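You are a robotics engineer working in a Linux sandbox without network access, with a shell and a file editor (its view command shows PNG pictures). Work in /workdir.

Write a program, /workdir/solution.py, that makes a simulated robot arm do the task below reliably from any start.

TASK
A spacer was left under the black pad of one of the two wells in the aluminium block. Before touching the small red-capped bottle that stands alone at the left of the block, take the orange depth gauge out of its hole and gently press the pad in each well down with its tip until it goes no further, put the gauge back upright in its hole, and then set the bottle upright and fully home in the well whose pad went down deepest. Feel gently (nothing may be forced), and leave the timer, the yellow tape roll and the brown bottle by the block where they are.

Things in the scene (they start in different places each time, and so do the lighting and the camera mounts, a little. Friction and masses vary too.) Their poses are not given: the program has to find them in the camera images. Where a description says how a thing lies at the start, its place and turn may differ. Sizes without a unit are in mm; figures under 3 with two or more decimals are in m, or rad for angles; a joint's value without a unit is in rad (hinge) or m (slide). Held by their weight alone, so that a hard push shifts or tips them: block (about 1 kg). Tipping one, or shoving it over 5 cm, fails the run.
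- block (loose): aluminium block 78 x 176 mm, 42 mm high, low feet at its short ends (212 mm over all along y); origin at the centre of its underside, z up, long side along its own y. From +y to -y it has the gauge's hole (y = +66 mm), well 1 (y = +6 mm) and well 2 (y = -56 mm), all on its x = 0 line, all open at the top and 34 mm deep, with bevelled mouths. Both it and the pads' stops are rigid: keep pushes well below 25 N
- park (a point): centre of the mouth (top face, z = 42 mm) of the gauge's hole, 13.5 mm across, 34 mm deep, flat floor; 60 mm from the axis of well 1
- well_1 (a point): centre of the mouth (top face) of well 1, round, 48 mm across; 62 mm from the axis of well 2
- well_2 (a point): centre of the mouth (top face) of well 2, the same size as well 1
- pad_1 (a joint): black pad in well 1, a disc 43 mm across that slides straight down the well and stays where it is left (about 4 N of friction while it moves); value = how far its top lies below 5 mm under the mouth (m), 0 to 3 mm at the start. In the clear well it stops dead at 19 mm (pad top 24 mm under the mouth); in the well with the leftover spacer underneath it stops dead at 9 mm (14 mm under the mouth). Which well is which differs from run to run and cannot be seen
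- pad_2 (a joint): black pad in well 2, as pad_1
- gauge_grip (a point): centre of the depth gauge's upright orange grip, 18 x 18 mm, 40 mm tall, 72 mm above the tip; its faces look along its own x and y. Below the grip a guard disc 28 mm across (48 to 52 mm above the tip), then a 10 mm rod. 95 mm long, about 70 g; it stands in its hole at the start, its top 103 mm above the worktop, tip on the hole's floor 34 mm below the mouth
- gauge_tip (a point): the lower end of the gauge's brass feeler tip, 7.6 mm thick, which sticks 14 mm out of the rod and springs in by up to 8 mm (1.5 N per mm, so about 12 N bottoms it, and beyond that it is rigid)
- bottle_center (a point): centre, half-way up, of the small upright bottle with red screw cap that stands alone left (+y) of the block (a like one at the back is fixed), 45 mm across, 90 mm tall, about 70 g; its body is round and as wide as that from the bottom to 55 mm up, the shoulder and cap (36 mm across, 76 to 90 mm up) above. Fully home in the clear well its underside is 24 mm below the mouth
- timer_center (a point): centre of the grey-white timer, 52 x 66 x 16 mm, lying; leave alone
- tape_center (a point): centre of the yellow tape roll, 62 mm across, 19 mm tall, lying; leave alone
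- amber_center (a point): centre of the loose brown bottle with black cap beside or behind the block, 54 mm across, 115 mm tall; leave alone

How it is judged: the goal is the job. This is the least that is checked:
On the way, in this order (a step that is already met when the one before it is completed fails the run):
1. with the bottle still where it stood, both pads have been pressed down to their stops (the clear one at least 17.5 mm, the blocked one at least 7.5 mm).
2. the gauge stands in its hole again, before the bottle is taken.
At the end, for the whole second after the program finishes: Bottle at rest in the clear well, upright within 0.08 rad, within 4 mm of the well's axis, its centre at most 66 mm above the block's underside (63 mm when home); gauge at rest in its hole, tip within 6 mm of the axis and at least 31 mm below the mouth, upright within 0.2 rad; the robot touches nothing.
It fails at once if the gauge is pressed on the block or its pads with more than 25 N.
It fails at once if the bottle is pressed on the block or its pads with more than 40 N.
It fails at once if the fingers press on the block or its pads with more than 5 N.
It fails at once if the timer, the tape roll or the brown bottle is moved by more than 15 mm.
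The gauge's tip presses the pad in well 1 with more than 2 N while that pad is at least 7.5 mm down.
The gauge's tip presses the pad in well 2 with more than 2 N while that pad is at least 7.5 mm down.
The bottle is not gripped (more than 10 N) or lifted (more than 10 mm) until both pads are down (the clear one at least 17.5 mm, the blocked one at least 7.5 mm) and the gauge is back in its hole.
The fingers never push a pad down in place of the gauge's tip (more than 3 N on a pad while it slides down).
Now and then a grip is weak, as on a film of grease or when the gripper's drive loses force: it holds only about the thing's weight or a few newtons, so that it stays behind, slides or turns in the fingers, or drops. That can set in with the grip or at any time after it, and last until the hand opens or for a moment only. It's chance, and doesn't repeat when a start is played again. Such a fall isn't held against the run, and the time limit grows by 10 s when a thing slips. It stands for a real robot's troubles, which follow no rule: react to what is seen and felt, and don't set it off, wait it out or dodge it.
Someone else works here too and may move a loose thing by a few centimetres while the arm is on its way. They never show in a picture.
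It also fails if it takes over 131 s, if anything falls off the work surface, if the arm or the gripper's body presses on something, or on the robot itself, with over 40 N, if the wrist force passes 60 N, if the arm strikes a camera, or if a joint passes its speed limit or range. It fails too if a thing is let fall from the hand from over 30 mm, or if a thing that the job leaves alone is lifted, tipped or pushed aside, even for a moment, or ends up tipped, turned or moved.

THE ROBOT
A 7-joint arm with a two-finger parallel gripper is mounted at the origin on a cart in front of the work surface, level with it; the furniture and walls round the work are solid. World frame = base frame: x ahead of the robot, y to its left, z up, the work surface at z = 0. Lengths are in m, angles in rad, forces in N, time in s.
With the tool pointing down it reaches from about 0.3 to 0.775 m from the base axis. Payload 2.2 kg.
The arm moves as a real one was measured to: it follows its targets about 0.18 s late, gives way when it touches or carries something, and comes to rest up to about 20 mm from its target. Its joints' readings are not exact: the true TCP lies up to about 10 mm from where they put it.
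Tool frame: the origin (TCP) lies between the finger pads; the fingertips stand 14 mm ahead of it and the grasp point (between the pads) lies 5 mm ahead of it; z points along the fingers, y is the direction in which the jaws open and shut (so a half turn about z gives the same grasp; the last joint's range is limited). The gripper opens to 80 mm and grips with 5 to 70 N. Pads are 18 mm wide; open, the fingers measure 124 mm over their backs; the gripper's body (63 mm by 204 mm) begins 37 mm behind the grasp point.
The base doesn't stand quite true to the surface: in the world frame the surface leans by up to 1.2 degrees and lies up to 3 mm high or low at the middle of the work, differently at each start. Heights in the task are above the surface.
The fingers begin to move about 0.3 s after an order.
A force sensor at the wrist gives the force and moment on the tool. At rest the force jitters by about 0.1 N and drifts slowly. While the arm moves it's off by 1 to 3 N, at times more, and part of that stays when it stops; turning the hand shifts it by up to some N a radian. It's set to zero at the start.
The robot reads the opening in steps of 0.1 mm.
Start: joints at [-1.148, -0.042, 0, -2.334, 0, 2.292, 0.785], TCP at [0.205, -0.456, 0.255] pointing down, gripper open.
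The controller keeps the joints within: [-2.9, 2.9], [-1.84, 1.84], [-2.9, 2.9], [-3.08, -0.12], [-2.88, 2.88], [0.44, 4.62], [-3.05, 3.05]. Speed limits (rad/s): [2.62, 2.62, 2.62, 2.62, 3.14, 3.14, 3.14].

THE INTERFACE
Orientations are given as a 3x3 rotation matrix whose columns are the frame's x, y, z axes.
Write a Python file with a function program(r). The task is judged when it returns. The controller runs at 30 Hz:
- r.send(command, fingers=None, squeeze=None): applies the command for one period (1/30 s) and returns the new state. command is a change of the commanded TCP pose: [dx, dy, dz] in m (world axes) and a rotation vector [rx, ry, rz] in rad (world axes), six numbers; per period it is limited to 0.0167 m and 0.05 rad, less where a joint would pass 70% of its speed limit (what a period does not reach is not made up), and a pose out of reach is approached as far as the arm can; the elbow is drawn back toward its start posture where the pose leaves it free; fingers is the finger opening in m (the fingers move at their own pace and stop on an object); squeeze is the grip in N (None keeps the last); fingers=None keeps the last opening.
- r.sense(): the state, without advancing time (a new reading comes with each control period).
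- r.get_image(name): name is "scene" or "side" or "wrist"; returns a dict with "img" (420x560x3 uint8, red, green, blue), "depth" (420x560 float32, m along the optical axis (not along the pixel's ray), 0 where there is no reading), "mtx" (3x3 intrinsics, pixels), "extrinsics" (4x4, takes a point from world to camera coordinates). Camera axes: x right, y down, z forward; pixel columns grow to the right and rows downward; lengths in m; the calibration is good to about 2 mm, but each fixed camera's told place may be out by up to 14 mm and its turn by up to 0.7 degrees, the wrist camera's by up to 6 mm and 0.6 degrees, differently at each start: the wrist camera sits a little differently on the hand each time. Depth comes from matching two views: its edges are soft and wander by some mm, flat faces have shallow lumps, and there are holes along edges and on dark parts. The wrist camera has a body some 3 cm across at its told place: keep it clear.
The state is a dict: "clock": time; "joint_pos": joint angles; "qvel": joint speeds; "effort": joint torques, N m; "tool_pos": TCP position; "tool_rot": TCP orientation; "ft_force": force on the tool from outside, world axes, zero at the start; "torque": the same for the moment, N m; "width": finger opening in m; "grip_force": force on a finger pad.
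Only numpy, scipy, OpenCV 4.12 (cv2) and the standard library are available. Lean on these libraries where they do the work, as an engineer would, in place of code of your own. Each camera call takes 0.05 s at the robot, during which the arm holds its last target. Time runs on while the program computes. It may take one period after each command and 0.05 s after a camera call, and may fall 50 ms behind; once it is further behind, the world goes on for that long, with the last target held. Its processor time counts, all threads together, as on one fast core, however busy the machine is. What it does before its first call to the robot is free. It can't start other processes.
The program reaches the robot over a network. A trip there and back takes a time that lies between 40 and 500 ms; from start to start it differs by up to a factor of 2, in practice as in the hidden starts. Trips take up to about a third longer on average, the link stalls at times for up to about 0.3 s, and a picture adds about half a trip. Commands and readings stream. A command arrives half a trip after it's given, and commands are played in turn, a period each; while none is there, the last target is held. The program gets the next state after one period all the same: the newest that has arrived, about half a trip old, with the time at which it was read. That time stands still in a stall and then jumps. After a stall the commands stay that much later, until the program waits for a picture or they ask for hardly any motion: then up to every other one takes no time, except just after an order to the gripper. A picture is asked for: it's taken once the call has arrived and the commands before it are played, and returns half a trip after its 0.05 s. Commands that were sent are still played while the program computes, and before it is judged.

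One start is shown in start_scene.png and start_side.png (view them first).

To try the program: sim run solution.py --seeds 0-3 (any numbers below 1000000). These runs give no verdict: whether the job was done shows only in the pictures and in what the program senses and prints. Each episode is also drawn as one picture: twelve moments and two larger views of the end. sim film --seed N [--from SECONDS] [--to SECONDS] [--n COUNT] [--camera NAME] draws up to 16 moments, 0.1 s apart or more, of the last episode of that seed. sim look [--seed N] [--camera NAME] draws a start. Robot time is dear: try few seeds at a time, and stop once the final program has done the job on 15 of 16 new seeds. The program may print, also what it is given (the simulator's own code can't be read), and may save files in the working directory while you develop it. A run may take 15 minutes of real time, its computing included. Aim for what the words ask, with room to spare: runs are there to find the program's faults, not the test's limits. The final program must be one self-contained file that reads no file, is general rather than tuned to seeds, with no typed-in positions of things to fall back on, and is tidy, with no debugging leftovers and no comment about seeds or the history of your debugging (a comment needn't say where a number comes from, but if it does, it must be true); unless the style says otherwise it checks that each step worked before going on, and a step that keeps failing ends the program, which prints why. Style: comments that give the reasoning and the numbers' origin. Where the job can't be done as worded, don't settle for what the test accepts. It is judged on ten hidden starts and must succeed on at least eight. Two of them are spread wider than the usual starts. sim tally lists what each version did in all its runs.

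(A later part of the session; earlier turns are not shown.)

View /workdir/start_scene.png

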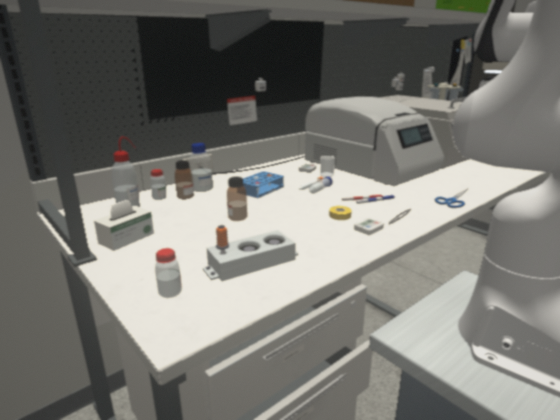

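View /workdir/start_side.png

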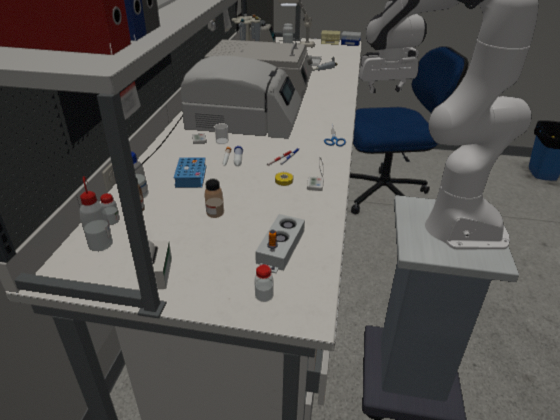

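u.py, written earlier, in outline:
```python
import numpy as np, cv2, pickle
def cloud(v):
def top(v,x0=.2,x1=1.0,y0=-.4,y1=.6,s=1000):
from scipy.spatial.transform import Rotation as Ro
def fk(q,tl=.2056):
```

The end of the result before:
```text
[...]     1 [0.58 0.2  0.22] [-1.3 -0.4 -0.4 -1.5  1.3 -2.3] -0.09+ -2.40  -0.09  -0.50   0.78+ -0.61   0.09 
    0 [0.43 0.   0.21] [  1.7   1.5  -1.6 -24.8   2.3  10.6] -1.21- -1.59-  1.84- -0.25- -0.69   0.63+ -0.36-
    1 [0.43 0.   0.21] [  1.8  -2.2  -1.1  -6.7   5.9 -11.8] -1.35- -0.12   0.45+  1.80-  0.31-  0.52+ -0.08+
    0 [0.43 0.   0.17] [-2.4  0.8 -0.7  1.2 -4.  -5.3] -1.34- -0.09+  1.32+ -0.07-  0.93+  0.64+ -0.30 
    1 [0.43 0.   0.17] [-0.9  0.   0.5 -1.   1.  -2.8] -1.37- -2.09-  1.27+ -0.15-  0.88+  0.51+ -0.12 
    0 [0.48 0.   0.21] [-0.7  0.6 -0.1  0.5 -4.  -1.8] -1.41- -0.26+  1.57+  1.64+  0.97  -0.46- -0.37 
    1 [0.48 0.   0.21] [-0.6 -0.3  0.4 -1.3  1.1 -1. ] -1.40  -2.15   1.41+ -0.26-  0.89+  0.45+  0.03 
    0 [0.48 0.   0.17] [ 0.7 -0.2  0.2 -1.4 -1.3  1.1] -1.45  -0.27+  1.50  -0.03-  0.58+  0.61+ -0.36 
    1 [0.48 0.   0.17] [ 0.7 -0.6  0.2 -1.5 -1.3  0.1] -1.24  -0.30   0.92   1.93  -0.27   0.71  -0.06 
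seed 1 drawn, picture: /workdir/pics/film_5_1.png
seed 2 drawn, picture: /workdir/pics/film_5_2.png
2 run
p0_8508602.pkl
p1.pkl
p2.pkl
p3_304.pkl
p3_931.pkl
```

```bash
cd /workdir; mkdir -p src; cat > src/a_head.py <<'E'
"""Probe both wells with the depth gauge, park it, and seat the bottle in the deeper well.

A fixed camera only says where to look. All that must be exact is measured with the wrist
camera, which sees the fingers, the held thing and its target in one picture, so that most
calibration error cancels. Every contact is made under force control, every step is checked,
and a thing that slips or falls is found again and taken afresh. Units: m, rad, N, s.
"""
import itertools

import cv2
import numpy as np
from scipy.ndimage import map_coordinates
from scipy.optimize import brentq, least_squares
from scipy.spatial.transform import Rotation

# The block, from the task's description. Its frame is at the centre of its underside.
BLOCK_HALF = np.array([0.039, 0.088])
BLOCK_TOP = 0.042
HOLE = np.array([0.0, 0.066, BLOCK_TOP])
WELLS = np.array([[0.0, 0.006, BLOCK_TOP], [0.0, -0.056, BLOCK_TOP]])
HOLE_RADIUS, WELL_RADIUS, HOLE_DEPTH = 0.00675, 0.024, 0.034
BLOCKED_DEPTH, CLEAR_DEPTH = 0.014, 0.024
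# Measured in wrist pictures: the mouths' bevel, and the grey spot at the centre of each pad.
BEVEL, SPOT_RADIUS = 0.002, 0.012

RATE = 30
GRASP_POINT = np.array([0.0, 0.0, 0.005])
FULL_OPEN = 0.08
X, Y, Z = np.eye(3)


class Setback(Exception):
    """A step did not work; it may be tried again."""


class GiveUp(Exception):
    """The job cannot go on."""


# ---------------------------------------------------------------- geometry

def norm(v):
    return np.linalg.norm(v, axis=-1)


def unit(v):
    return v / norm(v)[..., None]


def turn(rotvec):
    return Rotation.from_rotvec(rotvec).as_matrix()


def rotvec(R):
    return Rotation.from_matrix(R).as_rotvec()


def angle(a, b):
    return np.arctan2(norm(np.cross(a, b)), a @ b)


def swing(a, b):
    """The least rotation that takes direction a to direction b."""
    axis = np.cross(a, b)
    return turn(axis / (norm(axis) + 1e-12) * angle(a, b))


def pose(p, R):
    T = np.eye(4)
    T[:3, :3], T[:3, 3] = R, p
    return T


def shifted(T, offset):
    return pose(T[:3, 3] + offset, T[:3, :3])


def out_of(T, points):
    """Points given in frame T, expressed in T's parent frame."""
    return points @ T[:3, :3].T + T[:3, 3]


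def into(T, points):
    return (points - T[:3, 3]) @ T[:3, :3]


def gap(A, B):
    """Shift and rotation vector, in world axes, from pose B to pose A."""
    return np.r_[A[:3, 3] - B[:3, 3], rotvec(A[:3, :3] @ B[:3, :3].T)]


def nudged(T, twist):
    return pose(T[:3, 3] + twist[:3], turn(twist[3:]) @ T[:3, :3])


def solid(*excess):
    """Signed distance to a box or cylinder, from how far a point is beyond each of its bounds."""
    e = np.stack(excess, -1)
    return norm(np.maximum(e, 0)) + np.minimum(e.max(-1), 0)


def beyond(v, low, high):
    return np.maximum(low - v, v - high)


def thinned(points, count):
    return points[np.linspace(0, len(points) - 1, min(count, len(points))).astype(int)]


# ---------------------------------------------------------------- the two things to handle
# Each has its origin at its foot (tip or underside) and z along its axis.

class Gauge:
    name = "gauge"
    square = True
    mark = 0.074            # height of the coloured part's centre
    # 5 mm above the grip's centre: the gripper's body then stays above the 115 mm brown bottle.
    hold = 0.077
    width, radius, length = 0.018, 0.014, 0.095
    openings, release = (FULL_OPEN, 0.045), 0.045

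    @staticmethod
    def colour(hue, sat, val):
        return (hue >= 6) & (hue <= 18) & (sat > 165) & (val > 40)

    @staticmethod
    def distance(p):
        x, y, z = np.moveaxis(p, -1, 0)
        r = np.hypot(x, y)
        return np.minimum.reduce([
            solid(r - 0.0038, beyond(z, 0, 0.02)),
            solid(r - 0.005, beyond(z, 0.014, 0.06)),
            solid(r - 0.014, beyond(z, 0.048, 0.052)),
            solid(abs(x) - 0.007, abs(y) - 0.007, beyond(z, 0.052, 0.090)) - 0.002,
            solid(r - 0.0075, beyond(z, 0.08, 0.095))])


class Bottle:
    name = "bottle"
    square = False
    mark = 0.083
    # By the cap: the palm would meet the cap before the pads had a good hold on the body.
    hold = 0.085
    width, radius, length = 0.0345, 0.0225, 0.090
    # It is let go with a small opening, as the gauge stands only 60 mm from well 1.
    openings, release = (FULL_OPEN, 0.056), 0.050

    @staticmethod
    def colour(hue, sat, val):
        return ((hue <= 4) | (hue >= 174)) & (sat > 140) & (val > 35)

    @staticmethod
    def distance(p):
        r, z = norm(p[..., :2]), p[..., 2]
        # The shoulder's outline is taken from depth pictures.
        outline = np.interp(z, [0.055, 0.064, 0.072, 0.076], [0.0225, 0.0205, 0.0165, 0.017])
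        return solid(r - outline, beyond(z, 0, 0.090))


E
cat > src/b_see.py <<'E'
# ---------------------------------------------------------------- seeing

class View:
    """One picture as world points, with their heights above the work surface fitted in it."""

    def __init__(self, picture, camera, tool=None):
        self.camera, self.tool, self.K = camera, tool, picture["mtx"]
        img = cv2.GaussianBlur(picture["img"], (0, 0), 0.8)
        self.hsv = cv2.split(cv2.cvtColor(img, cv2.COLOR_RGB2HSV))
        self.grey = cv2.cvtColor(img, cv2.COLOR_RGB2GRAY).astype(np.float32)
        self.depth = depth = cv2.medianBlur(picture["depth"], 3)
        rows, cols = np.indices(depth.shape)
        self.points = camera[:3, 3] + self.rays(cols, rows) * depth[..., None]
        self.valid = depth > 0
        # Soft edges leave points in mid-air; 2.5 % of depth over two pixels is a slope of 79 deg.
        relief = cv2.morphologyEx(depth, cv2.MORPH_GRADIENT, np.ones((3, 3)))
        self.firm = self.valid & (relief < 0.025 * depth)

        sample = self.points[::5, ::5][self.firm[::5, ::5]]
        basis = np.c_[sample[:, :2], np.ones(len(sample))]
        plane = np.zeros(3)
        for slab in (0.03, 0.012, 0.006, 0.003, 0.002):
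            on = abs(basis @ plane - sample[:, 2]) < slab
            if on.sum() > 200:
                plane = np.linalg.lstsq(basis[on], sample[on, 2], rcond=None)[0]
        self.up = unit(np.r_[-plane[:2], 1])
        self.table = pose(plane[2] * Z, swing(Z, self.up))
        self.height = self.height_of(self.points)

    def height_of(self, points):
        return points @ self.up - self.table[:3, 3] @ self.up

    def rays(self, cols, rows):
        pixels = np.stack([cols, rows, np.ones(np.shape(cols))], -1)
        return pixels @ (self.camera[:3, :3] @ np.linalg.inv(self.K)).T

    def sample(self, image, points, order=1):
        """The image's values where the points appear in it; NaN outside it."""
        p = into(self.camera, points) @ self.K.T
        return map_coordinates(image, [p[..., 1] / p[..., 2], p[..., 0] / p[..., 2]],
                               order=order, cval=np.nan)

    def patches(self, thing):
        """Centres of the patches of the thing's colour that are within reach and of a likely size."""
        mask = thing.colour(*self.hsv).astype(np.uint8)
        joined = cv2.morphologyEx(mask, cv2.MORPH_CLOSE, np.ones((7, 7)))
        count, labels, stats, _ = cv2.connectedComponentsWithStats(joined)
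        found = []
        for i in np.flatnonzero(stats[1:, cv2.CC_STAT_AREA] >= 12) + 1:
            patch = (labels == i) & self.valid
            if patch.sum() < 8:
                continue
            area = patch.sum() * (np.median(self.depth[patch]) / self.K[0, 0]) ** 2
            centre = np.median(self.points[patch], 0)
            if 0.8e-4 < area < 25e-4 and 0.28 < norm(centre[:2]) < 0.8 \
                    and 0.004 < self.height_of(centre) < 0.16:
                found.append(centre)
        return found


def camera_offset(picture, mount):
    """How far the wrist camera is from its told place, judged by the open fingers; or None.

    The pads' front faces lie at x = 8 mm in the tool frame and end at z = 14 mm. Midway between
    their outlines is y = -0.8 mm, not 0, as the camera looks from one side. (The x and y figures
    come from views of one landmark with the hand turned about its axis.)
    """
    depth, K = picture["depth"], picture["mtx"]
    rows, cols = np.indices(depth.shape)
    to_tool = (mount[:3, :3] @ np.linalg.inv(K)).T
    rays = np.stack([cols, rows, np.ones(depth.shape)], -1) @ to_tool
    points = mount[:3, 3] + rays * depth[..., None]
    near = (depth > 0) & (abs(points[..., 0]) < 0.022) & (points[..., 2] < 0.028)
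    if near.sum() < 500:
        return None
    value = cv2.GaussianBlur(picture["img"].max(2).astype(np.float32), (0, 0), 1)
    black = value < 1.6 * np.percentile(value[near], 15) + 6
    black = cv2.morphologyEx(black & cv2.dilate(near.astype(np.uint8), np.ones((13, 13))),
                             cv2.MORPH_OPEN, np.ones((5, 5)))
    count, labels, stats, centres = cv2.connectedComponentsWithStats(black)
    if count < 3:
        return None
    pads = sorted(1 + np.argsort(-stats[1:, cv2.CC_STAT_AREA])[:2], key=lambda i: centres[i, 0])
    corners, faces = [], []
    for pad, inner in zip(pads, (np.max, np.min)):
        v, u = np.nonzero(labels == pad)
        edge = inner(u[v < v.min() + 13])
        front = (abs(u - edge) > 14) & (abs(u - edge) < 30)
        if not front.any():
            return None
        corners.append([edge, np.median([v[u == c].min() for c in np.unique(u[front])]), 1])
        face = (labels == pad) & near & (rows > v.min() + 8) & (rows < v.min() + 38)
        if face.sum() < 50:
            return None
        faces.append(np.percentile(points[face][:, 0], 75))
    corners = np.array(corners) @ to_tool
    corners = mount[:3, 3] + corners * (np.mean(faces) - mount[0, 3]) / corners[:, :1]
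    span = corners[1] - corners[0]
    offset = np.array([0.008, -0.0008, 0.014]) - corners.mean(0)
    plausible = abs(span[1] - 0.078) < 0.004 and abs(span[2]) < 0.003 and norm(offset) < 0.013
    return offset if plausible else None


def match_block(view, near, yaws):
    """The block's pose to about 2 mm: its top face's outline matched in a plan of that level."""
    cell, size, half = 0.002, 220, 54
    eye = into(view.table, view.camera[:3, 3])
    corner = into(view.table, near)[:2] - cell * size / 2
    grid = corner + cell * np.moveaxis(np.indices((size, size)), 0, -1)
    level = out_of(view.table, np.dstack([grid, np.full((size, size), BLOCK_TOP)]))
    height = view.sample(np.where(view.valid, view.height, np.nan), level, 0) - BLOCK_TOP
    # +1: a surface at this level; -1: the ray went on below it; 0: hidden or out of view.
    plan = (abs(height) < 0.003).astype(np.float32) - (height <= -0.003)
    gx, gy = (np.indices((2 * half + 1,) * 2) - half) * cell
    best = (0, None)
    for yaw in yaws:
        x, y = np.cos(yaw) * gx + np.sin(yaw) * gy, np.cos(yaw) * gy - np.sin(yaw) * gx
        outside = np.maximum(abs(x) - BLOCK_HALF[0], abs(y) - BLOCK_HALF[1])
        in_well = np.hypot(x, np.minimum(abs(y - WELLS[0, 1]), abs(y - WELLS[1, 1]))) < WELL_RADIUS
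        template = np.where((outside > 0) | in_well, -1, 1) * (outside < 0.01)
        _, score, _, (j, i) = cv2.minMaxLoc(
            cv2.matchTemplate(plan, template.astype(np.float32), cv2.TM_CCORR))
        window = plan[i:i + 2 * half + 1, j:j + 2 * half + 1]
        agrees = score > 0.7 * abs(window * template).sum() and (window[template > 0] > 0).sum() > 500
        if agrees and score > best[0]:
            best = (score, view.table @ pose(np.r_[grid[i + half, j + half], 0], turn(yaw * Z)))
    return best[1]


def ring(count):
    a = np.linspace(0, 2 * np.pi, count, endpoint=False)
    return np.c_[np.cos(a), np.sin(a), np.zeros(count)]


def pad_depths(view, block):
    """How far each pad's top is seen below the mouth; NaN for one that is hidden."""
    p = into(block, view.points[view.firm & (view.height > 0.01)])
    depths = []
    for well in WELLS:
        r, below = norm(p[:, :2] - well[:2]), BLOCK_TOP - p[:, 2]
        pad = below[(r < 0.015) & (below > 0.002)]
        rim = below[(r > 0.029) & (r < 0.036) & (abs(below) < 0.003)]
        depths.append(np.median(pad) - np.median(rim) if min(len(pad), len(rim)) > 150 else np.nan)
    return np.array(depths)


def refine_block(view, block):
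    """The block's pose from the circles that are sharp in colour: mouths and pads' grey spots."""
    circles = [(HOLE - BEVEL * Z, HOLE_RADIUS, 1, 24)]
    for well, depth in zip(WELLS, pad_depths(view, block)):
        circles.append((well - BEVEL * Z, WELL_RADIUS, 1, 60))
        if np.isfinite(depth):
            circles.append((well - depth * Z, SPOT_RADIUS, -1, 30))
    normals = np.vstack([ring(n) for *_, n in circles])
    marks = np.vstack([centre + radius * ring(n) for centre, radius, _, n in circles])
    brighter_outside = np.concatenate([np.full(n, sign) for _, _, sign, n in circles])
    nearest = cv2.erode(np.where(view.valid, view.depth, 9).astype(np.float32), np.ones((7, 7)))
    for reach in (0.004, 0.002, 0.0015):
        steps = np.arange(-reach, reach, 0.0001)
        lines = out_of(block, marks[:, None] + steps[:, None] * normals[:, None])
        across = 0.0004 * (normals @ block[:3, :3].T)[:, None]
        contrast = np.log((view.sample(view.grey, lines + across) + 10)
                          / (view.sample(view.grey, lines - across) + 10))
        contrast = np.nan_to_num(contrast) * brighter_outside[:, None]
        world = out_of(block, marks)
        in_sight = view.sample(nearest, world, 0) > into(view.camera, world)[:, 2] - 0.008
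        good = in_sight & (contrast.max(1) > 0.07)
        if good.sum() < 25:
            return block
        offsets, m, n = steps[contrast.argmax(1)][good], marks[good], normals[good]
        A = np.c_[n[:, :2], np.cross(m, n)[:, 2]]
        # The weak pull on the yaw keeps the outline's value when only one circle shows.
        fit = least_squares(lambda d: np.r_[A @ d - offsets, 0.02 * d[2]], np.zeros(3),
                            loss="cauchy", f_scale=reach / 4, x_scale=[1, 1, 20]).x
        block = block @ pose([fit[0], fit[1], 0], turn(fit[2] * Z))
    return block


def loose_points(view, block, centre, reach):
    """The points near centre that belong neither to the table, the block nor the fingers."""
    points = view.points[view.firm & (view.height > 0.004)]
    points = points[norm(points - centre) < reach]
    x, y, z = into(block, points).T
    beside = abs(x) > BLOCK_HALF[0] + 0.003
    # The block's feet, which reach to y = 106 mm, are lower than 12 mm.
    free = beside | (z > BLOCK_TOP + 0.003) | (abs(y) > np.where(z > 0.012, BLOCK_HALF[1], 0.106) + 0.003)
    x, y, z = into(view.tool, points).T
    fingers = (abs(x) < 0.016) & (z < 0.018) & (abs(y) > view.width / 2 - 0.002)
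    return points[free & ~fingers]


def fit_shape(thing, points, start, stiffness=np.zeros(6), sight=None):
    """Move the thing's shape from start onto the points. Returns its pose and the share it explains.

    stiffness holds it to start along and about its own axes; sight is a further residual.
    """
    def moved(d):
        R = turn(d[3:])
        return start @ pose(d[:3] + thing.hold * (Z - R @ Z), R)

    def residuals(d):
        T = moved(d)
        e = thing.distance(into(T, points))
        # Misses level off at 2 mm, so that stray points do not pull.
        return np.r_[e / np.hypot(1, e / 0.002), (stiffness + 0.002) * d, sight(T) if sight else []]

    T = moved(least_squares(residuals, np.zeros(6), x_scale=[0.003] * 3 + [0.1] * 3,
                            max_nfev=20, ftol=1e-4).x)
    return T, np.mean(abs(thing.distance(into(T, points))) < 0.002)


def find_thing(view, thing, block, near):
    """The pose of the thing, standing, leaning or lying, that is nearest to near; or None."""
    axes = [view.up] + [np.cos(t) * view.up + np.sin(t) * d for t, n in
                        ((0.3, 8), (0.6, 14), (0.9, 20), (1.15, 24), (1.4, 24), (1.62, 24))
                        for d in ring(n)]
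    for patch in sorted(view.patches(thing), key=lambda p: norm(p - near))[:3]:
        centre = patch + 0.008 * unit(patch - view.camera[:3, 3])
        points = thinned(loose_points(view, block, centre, 0.095), 1500)
        if len(points) < 60:
            continue
        starts = [pose(centre - thing.mark * a, swing(Z, a)) for a in axes]
        few = thinned(points, 400)
        misses = thing.distance(np.array([into(T, few) for T in starts]))
        fits = []
        for i in np.argsort(np.minimum(abs(misses), 0.006).sum(1))[:3]:
            own = thinned(points[thing.distance(into(starts[i], points)) < 0.012], 500)
            if len(own) < 50:
                continue
            # Each try starts at another turn of the square grip.
            T, share = fit_shape(thing, own, starts[i] @ pose(0 * Z, turn(0.52 * len(fits) * Z)))
            fits.append((np.minimum(abs(thing.distance(into(T, points))), 0.003).sum(), share, T))
        if fits:
            _, share, T = min(fits, key=lambda f: f[0])
            if share > 0.7 and norm(out_of(T, thing.mark * Z) - patch) < 0.025:
                return T
    return None


def find_in_hand(view, thing, block, expected):
    """The held thing's pose in the tool frame, or None. Its y axis is taken across the jaws.

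    Between flat pads it can only slide along them and turn about the line that joins them.
    """
    points = into(view.tool, loose_points(view, block, view.tool[:3, 3], 0.125))
    points = thinned(points[abs(points[:, 1]) < thing.radius + 0.002], 700)
    if len(points) < 100:
        return None
    pivot = pose(thing.hold * Z, np.eye(3))
    starts = [expected @ pivot @ pose([x, 0, z], turn(t * Y)) @ np.linalg.inv(pivot)
              for x in (-0.006, 0, 0.006) for z in np.arange(-0.028, 0.021, 0.004)
              for t in np.arange(-0.9, 0.91, 0.15)]
    few = thinned(points, 150)
    misses = thing.distance(np.array([into(T, few) for T in starts]))
    start = starts[np.argmin(np.minimum(abs(misses), 0.005).sum(1))]
    jaws = np.array([0, 10, 0, 1, 0, 1])
    T, share = fit_shape(thing, points, start, jaws)
    if thing is Gauge:
        # The thin rod gives little depth, so the line of sight to the brass feeler fixes that end.
        hue, sat, _ = view.hsv
        rows, cols = np.nonzero((hue > 17) & (hue < 30) & (sat > 90))
        eye = into(view.tool, view.camera[:3, 3])
        rays = unit(view.rays(cols, rows)) @ view.tool[:3, :3]
        feeler = 0.0055 * Z
        rays = rays[norm(np.cross(rays, out_of(T, feeler) - eye)) < 0.011]
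        if 60 < len(rays) < 900:
            ray = unit(rays.mean(0))
            T, share = fit_shape(thing, points, T, jaws,
                                 lambda G: 15 * np.cross(ray, out_of(G, feeler) - eye))
    return T if share > 0.55 else None


E
cat > a6.py <<'E'
from u import *
import glob,time
exec(open('src/a_head.py').read()+open('src/b_see.py').read())
def draw(v,im,T,circ,col):
    for c,r in circ:
        p=into(v.camera,out_of(T,c+r*ring(24)))@v.K.T
        for q in p[:,:2]/p[:,2:]: cv2.circle(im,tuple(int(a) for a in np.round(q)),1,col,-1)
GC=[(0*Z,.0038),(.052*Z,.014),(.095*Z,.0075)]+[(np.array([a,b,z]),0) for a in(-.009,.009) for b in (-.009,.009) for z in (.052,.072,.092)];BC=[(0*Z,.0225),(.09*Z,.017)]
KC=[(HOLE-BEVEL*Z,HOLE_RADIUS)]+[(w-BEVEL*Z,WELL_RADIUS) for w in WELLS]
def ps(T):return '%s ax %s yaw %.3f'%((T[:3,3]*1e3).round(1),T[:2,2].round(3),np.arctan2(T[1,0],T[0,0]))
if __name__=='__main__':
  S=[]
  for f in ['d/p2.pkl']+glob.glob('d/p3*'):
    L,I=pickle.load(open(f,'rb'));s=I[0]['s'];M=np.linalg.inv(I[0]['extrinsics']@pose(s['tool_pos'],s['tool_rot']))
    O=[camera_offset(p,M) for p in I if p['n']=='wrist' and p['s']['width']>.079];print(f,O);N=shifted(M,np.median([o for o in O if o is not None],0))
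    for i,p in enumerate(I):
        if i==0:continue
        if p['n']!='wrist':
            v=View(p,np.linalg.inv(p['extrinsics']));print(v.patches(Gauge),v.patches(Bottle));continue
        t0=time.process_time();tool=np.linalg.inv(M@p['extrinsics']);v=View(p,tool@N,tool);v.width=w=p['s']['width'];t1=time.process_time()
        b=match_block(v,np.array([.5,.05,0]),np.arange(-1.2,1.2,.04));im=p['img'][...,::-1].copy()
        if b is not None: B=refine_block(v,b);print(i,'B',ps(B),(gap(B,b)*1e3).round(1)[[0,1,5]],pad_depths(v,B)*1e3,out_of(B,HOLE));draw(v,im,B,KC,(0,255,0))
        t2=time.process_time()
        for th,C in ((Gauge,GC),(Bottle,BC)):
            if w>.07:
                T=find_thing(v,th,B,tool[:3,3])
                if T is not None: print('    ',th.name,ps(np.linalg.inv(B)@T));draw(v,im,T,C,(255,255,0))
            elif abs(w-th.width)<.004:
                T=find_in_hand(v,th,B,pose((th.hold+.005)*Z,np.diag([1.,-1,-1])))
                if T is not None: print('     held',th.name,ps(T),'|',ps(np.linalg.inv(B)@tool@T));draw(v,im,tool@T,C,(255,255,0))
        if i%6==1:print('   t',t1-t0,t2-t1,time.process_time()-t2)
        if 'p2' not in f or i in (1,2,6,10,14,18,19,20):S.append(im)
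  cv2.imwrite('w.png',np.vstack([np.hstack(S[k:k+3]) for k in (0,3,6,9)]))
E
OMP_NUM_THREADS=1 OPENBLAS_NUM_THREADS=1 python3 a6.py
```

View /workdir/w.png

```text
d/p2.pkl [array([ 0.0012, -0.0018,  0.0052]), array([ 0.0012, -0.0018,  0.0052]), array([ 0.0012, -0.0018,  0.0051]), array([ 0.0012, -0.0018,  0.0053]), array([ 0.0012, -0.0018,  0.0053]), array([ 0.0012, -0.0018,  0.0053])]
1 B [513.9  11.1   2.3] ax [-0.021 -0.013] yaw -0.301 [ -2.1  -0.8 -20.9] [6.3626 5.6494] [0.5325 0.0736 0.0455]
     gauge [ 0.3 66.5  7.2] ax [-0.   -0.01] yaw 1.777
   t 0.022297557999999995 0.05453734100000007 0.10267404899999999
2 B [513.2  12.    2.1] ax [-0.021 -0.014] yaw -0.303 [-0.8 -2.  16.8] [6.315   nan] [0.532  0.0743 0.0454]
     gauge [-0.3 66.4  7.1] ax [ 0.004 -0.009] yaw 1.782
3 B [514.1  11.3   2.5] ax [-0.021 -0.013] yaw -0.303 [-1.9 -0.7 17.1] [6.4008 5.6433] [0.5328 0.0738 0.0457]
     held gauge [ 6.8 -1.5 80.7] ax [-0.071  0.007] yaw -0.000 | [ 4.6 67.1 55.6] ax [-0.056 -0.003] yaw 0.182
4 B [511.8  10.8   2.7] ax [-0.02  -0.011] yaw -0.308 [-2.2 -1.1 12.5] [6.3714 5.5993] [0.5309 0.0733 0.0458]
     held gauge [ 6.6 -1.4 80.8] ax [-0.068  0.007] yaw -0.000 | [11.6 12.1 53.5] ax [-0.045 -0.004] yaw 0.187
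5 B [510.9  11.4   2.3] ax [-0.02  -0.012] yaw -0.305 [ -1.   -0.5 -25.1] [23.5825  5.5419] [0.5299 0.0739 0.0455]
     held gauge [ 3.  -0.7 84.5] ax [-0.018  0.004] yaw -0.000 | [ 4.4  8.7 11.8] ax [0.005 0.012] yaw 0.186
6 B [512.2  11.1   2.7] ax [-0.02  -0.011] yaw -0.305 [-1.8 -0.8 15.4] [23.5881  5.5454] [0.5311 0.0736 0.0458]
     held gauge [ 6.4 -1.5 80.8] ax [-0.066  0.007] yaw -0.000 | [ 8.8 12.2 55.8] ax [-0.049 -0.006] yaw 0.186
7 B [509.5  10.7   2.9] ax [-0.019 -0.009] yaw -0.305 [ -0.4   0.7 -25.1] [23.6514  5.5939] [0.5285 0.0732 0.0458]
     held gauge [ 6.6 -1.4 80.7] ax [-0.068  0.007] yaw -0.000 | [  9.5 -50.9  53.7] ax [-0.047 -0.003] yaw 0.184
   t 0.008752176 0.05775295199999997 0.07114724700000008
8 B [508.6  11.1   2.6] ax [-0.019 -0.01 ] yaw -0.308 [ -1.3   1.2 -27.8] [23.6684 13.7026] [0.5278 0.0736 0.0456]
     held gauge [ 4.9 -1.1 80.6] ax [-0.045  0.005] yaw -0.000 | [  7.6 -50.2  25. ] ax [-0.022  0.005] yaw 0.191
9 B [509.5  10.7   2.9] ax [-0.019 -0.009] yaw -0.308 [ -0.5   0.8 -28.1] [23.6447 13.6427] [0.5287 0.0732 0.0458]
     held gauge [ 6.5 -1.5 80.8] ax [-0.066  0.007] yaw -0.000 | [  9.6 -46.7  55.8] ax [-0.052 -0.007] yaw 0.194
10 B [514.1  11.    2.3] ax [-0.021 -0.013] yaw -0.303 [-1.9 -0.9 17.6] [23.6828 13.654 ] [0.5328 0.0735 0.0455]
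     held gauge [ 6.6 -1.5 80.7] ax [-0.069  0.007] yaw -0.000 | [ 8.7 69.2 52.8] ax [-0.045  0.001] yaw 0.184
11 B [513.1  11.9   2. ] ax [-0.021 -0.014] yaw -0.285 [-0.9 -2.  35.3] [23.626    nan] [0.5308 0.0747 0.0452]
     held gauge [ 3.1 -0.  80.3] ax [-0.021  0.   ] yaw -0.000 | [ 2.1 64.3  6.5] ax [-0.017  0.012] yaw 0.169
12 B [514.4  11.1   2.7] ax [-0.021 -0.012] yaw -0.305 [-1.5 -0.9 15.5] [23.6377 13.6924] [0.5333 0.0735 0.0459]
     gauge [46.1 68.  20.8] ax [-0.535 -0.044] yaw 1.708
     bottle [-50.8 209.3  -0.6] ax [ 0.016 -0.019] yaw 0.303
     bottle [-46.5 212.5  -1. ] ax [ 0.014 -0.014] yaw 0.820
   t 0.010890916999999778 0.0309193320000003 0.038551254999999784
     held bottle [ 4.4 -0.3 92.8] ax [-0.019  0.002] yaw -0.000 | [-46.5 210.8  -1.1] ax [0.    0.012] yaw 0.304
     held bottle [ 4.6 -0.3 92.8] ax [-0.021  0.001] yaw -0.000 | [-43.6 212.6  52.4] ax [-0.006  0.008] yaw 0.304
16 B [512.6  13.6   3.6] ax [-0.019 -0.013] yaw -0.306 [  0.6  -0.3 -26. ] [23.6732 13.7209] [0.5316 0.076  0.0467]
     held bottle [ 4.6 -0.3 92.8] ax [-0.022  0.001] yaw -0.000 | [-48.4   6.4  54.3] ax [0.002 0.008] yaw 0.310
17 B [509.7  10.2   2.9] ax [-0.018 -0.009] yaw -0.315 [-0.3  0.3  5.1] [23.6987     nan] [0.5294 0.0726 0.0458]
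     held bottle [ 4.6 -0.3 92.8] ax [-0.021  0.001] yaw -0.000 | [ 10.2 -47.8  52.8] ax [0.003 0.008] yaw 0.314
18 B [511.9  11.3   2.8] ax [-0.019 -0.011] yaw -0.304 [-2.  -0.6 15.8] [    nan 13.7258] [0.5309 0.0739 0.0459]
     held bottle [ 4.5 -0.3 92.8] ax [-0.021  0.001] yaw -0.000 | [ 6.2 10.  52.1] ax [-0.006  0.006] yaw 0.305
19 B [511.   11.6   2.5] ax [-0.019 -0.012] yaw -0.307 [-0.9 -0.4 13.4] [    nan 13.6405] [0.5302 0.074  0.0456]
     held bottle [ 3.2 -0.2 92.7] ax [-0.003  0.001] yaw -0.000 | [ 1.6  5.2 17.2] ax [0.012 0.014] yaw 0.303
   t 0.008340712999999944 0.05767104199999995 0.03573627400000001
20 B [512.3  10.9   3.2] ax [-0.019 -0.009] yaw -0.298 [-1.6  1.  22. ] [    nan 13.7047] [0.5309 0.0736 0.0461]
     gauge [45.5 67.  19.8] ax [-0.521 -0.027] yaw 0.217
     bottle [ 0.7  6.7 17.2] ax [ 0.013 -0.008] yaw 1.337
d/p3_931.pkl [array([ 0.0031, -0.0005,  0.0028]), array([ 0.0031, -0.0004,  0.0029]), array([ 0.0031, -0.0005,  0.0032])]
[array([0.5209, 0.1723, 0.0691])] [array([0.5711, 0.3073, 0.0818])]
2 B [501.3  88.3   2.2] ax [-0.025  0.004] yaw -0.270 [  1.3   0.3 -30.2] [6.8233 5.8939] [0.5178 0.1521 0.0443]
     gauge [16.5  1.5 38.6] ax [-0.196  0.747] yaw 0.412
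     bottle [  8.8 205.7  -0.7] ax [-0.007  0.008] yaw 1.312
3 B [495.4  89.2  -0.7] ax [-0.025  0.001] yaw -0.253 [ -0.6   1.2 -13.3] [6.7044 5.9123] [0.5109 0.1532 0.0416]
     gauge [53.6 78.7 49.9] ax [-0.933 -0.229] yaw -1.311
d/p3_304.pkl [array([0.0005, 0.0038, 0.0043]), array([0.0005, 0.0039, 0.0045]), array([0.0005, 0.004 , 0.0047])]
[array([0.399 , 0.1639, 0.0824])] [array([0.5074, 0.2621, 0.0835])]
2 B [432.5  93.    2.2] ax [-0.003  0.014] yaw 0.344 [  0.5   0.9 -15.9] [5.9904 5.2018] [0.4101 0.1557 0.0433]
     gauge [-0.5 64.6  7.2] ax [-0.01  0.02] yaw -0.191
     bottle [132.4 126.   -0.7] ax [ 0.01  -0.008] yaw 0.177
3 B [426.2  93.5  -0.1] ax [-0.002  0.008] yaw 0.349 [ -1.8   1.5 -11.2] [5.9284 5.3555] [0.4036 0.1558 0.0414]
     gauge [-0.2 65.3  7.2] ax [0.004 0.006] yaw -0.241
```

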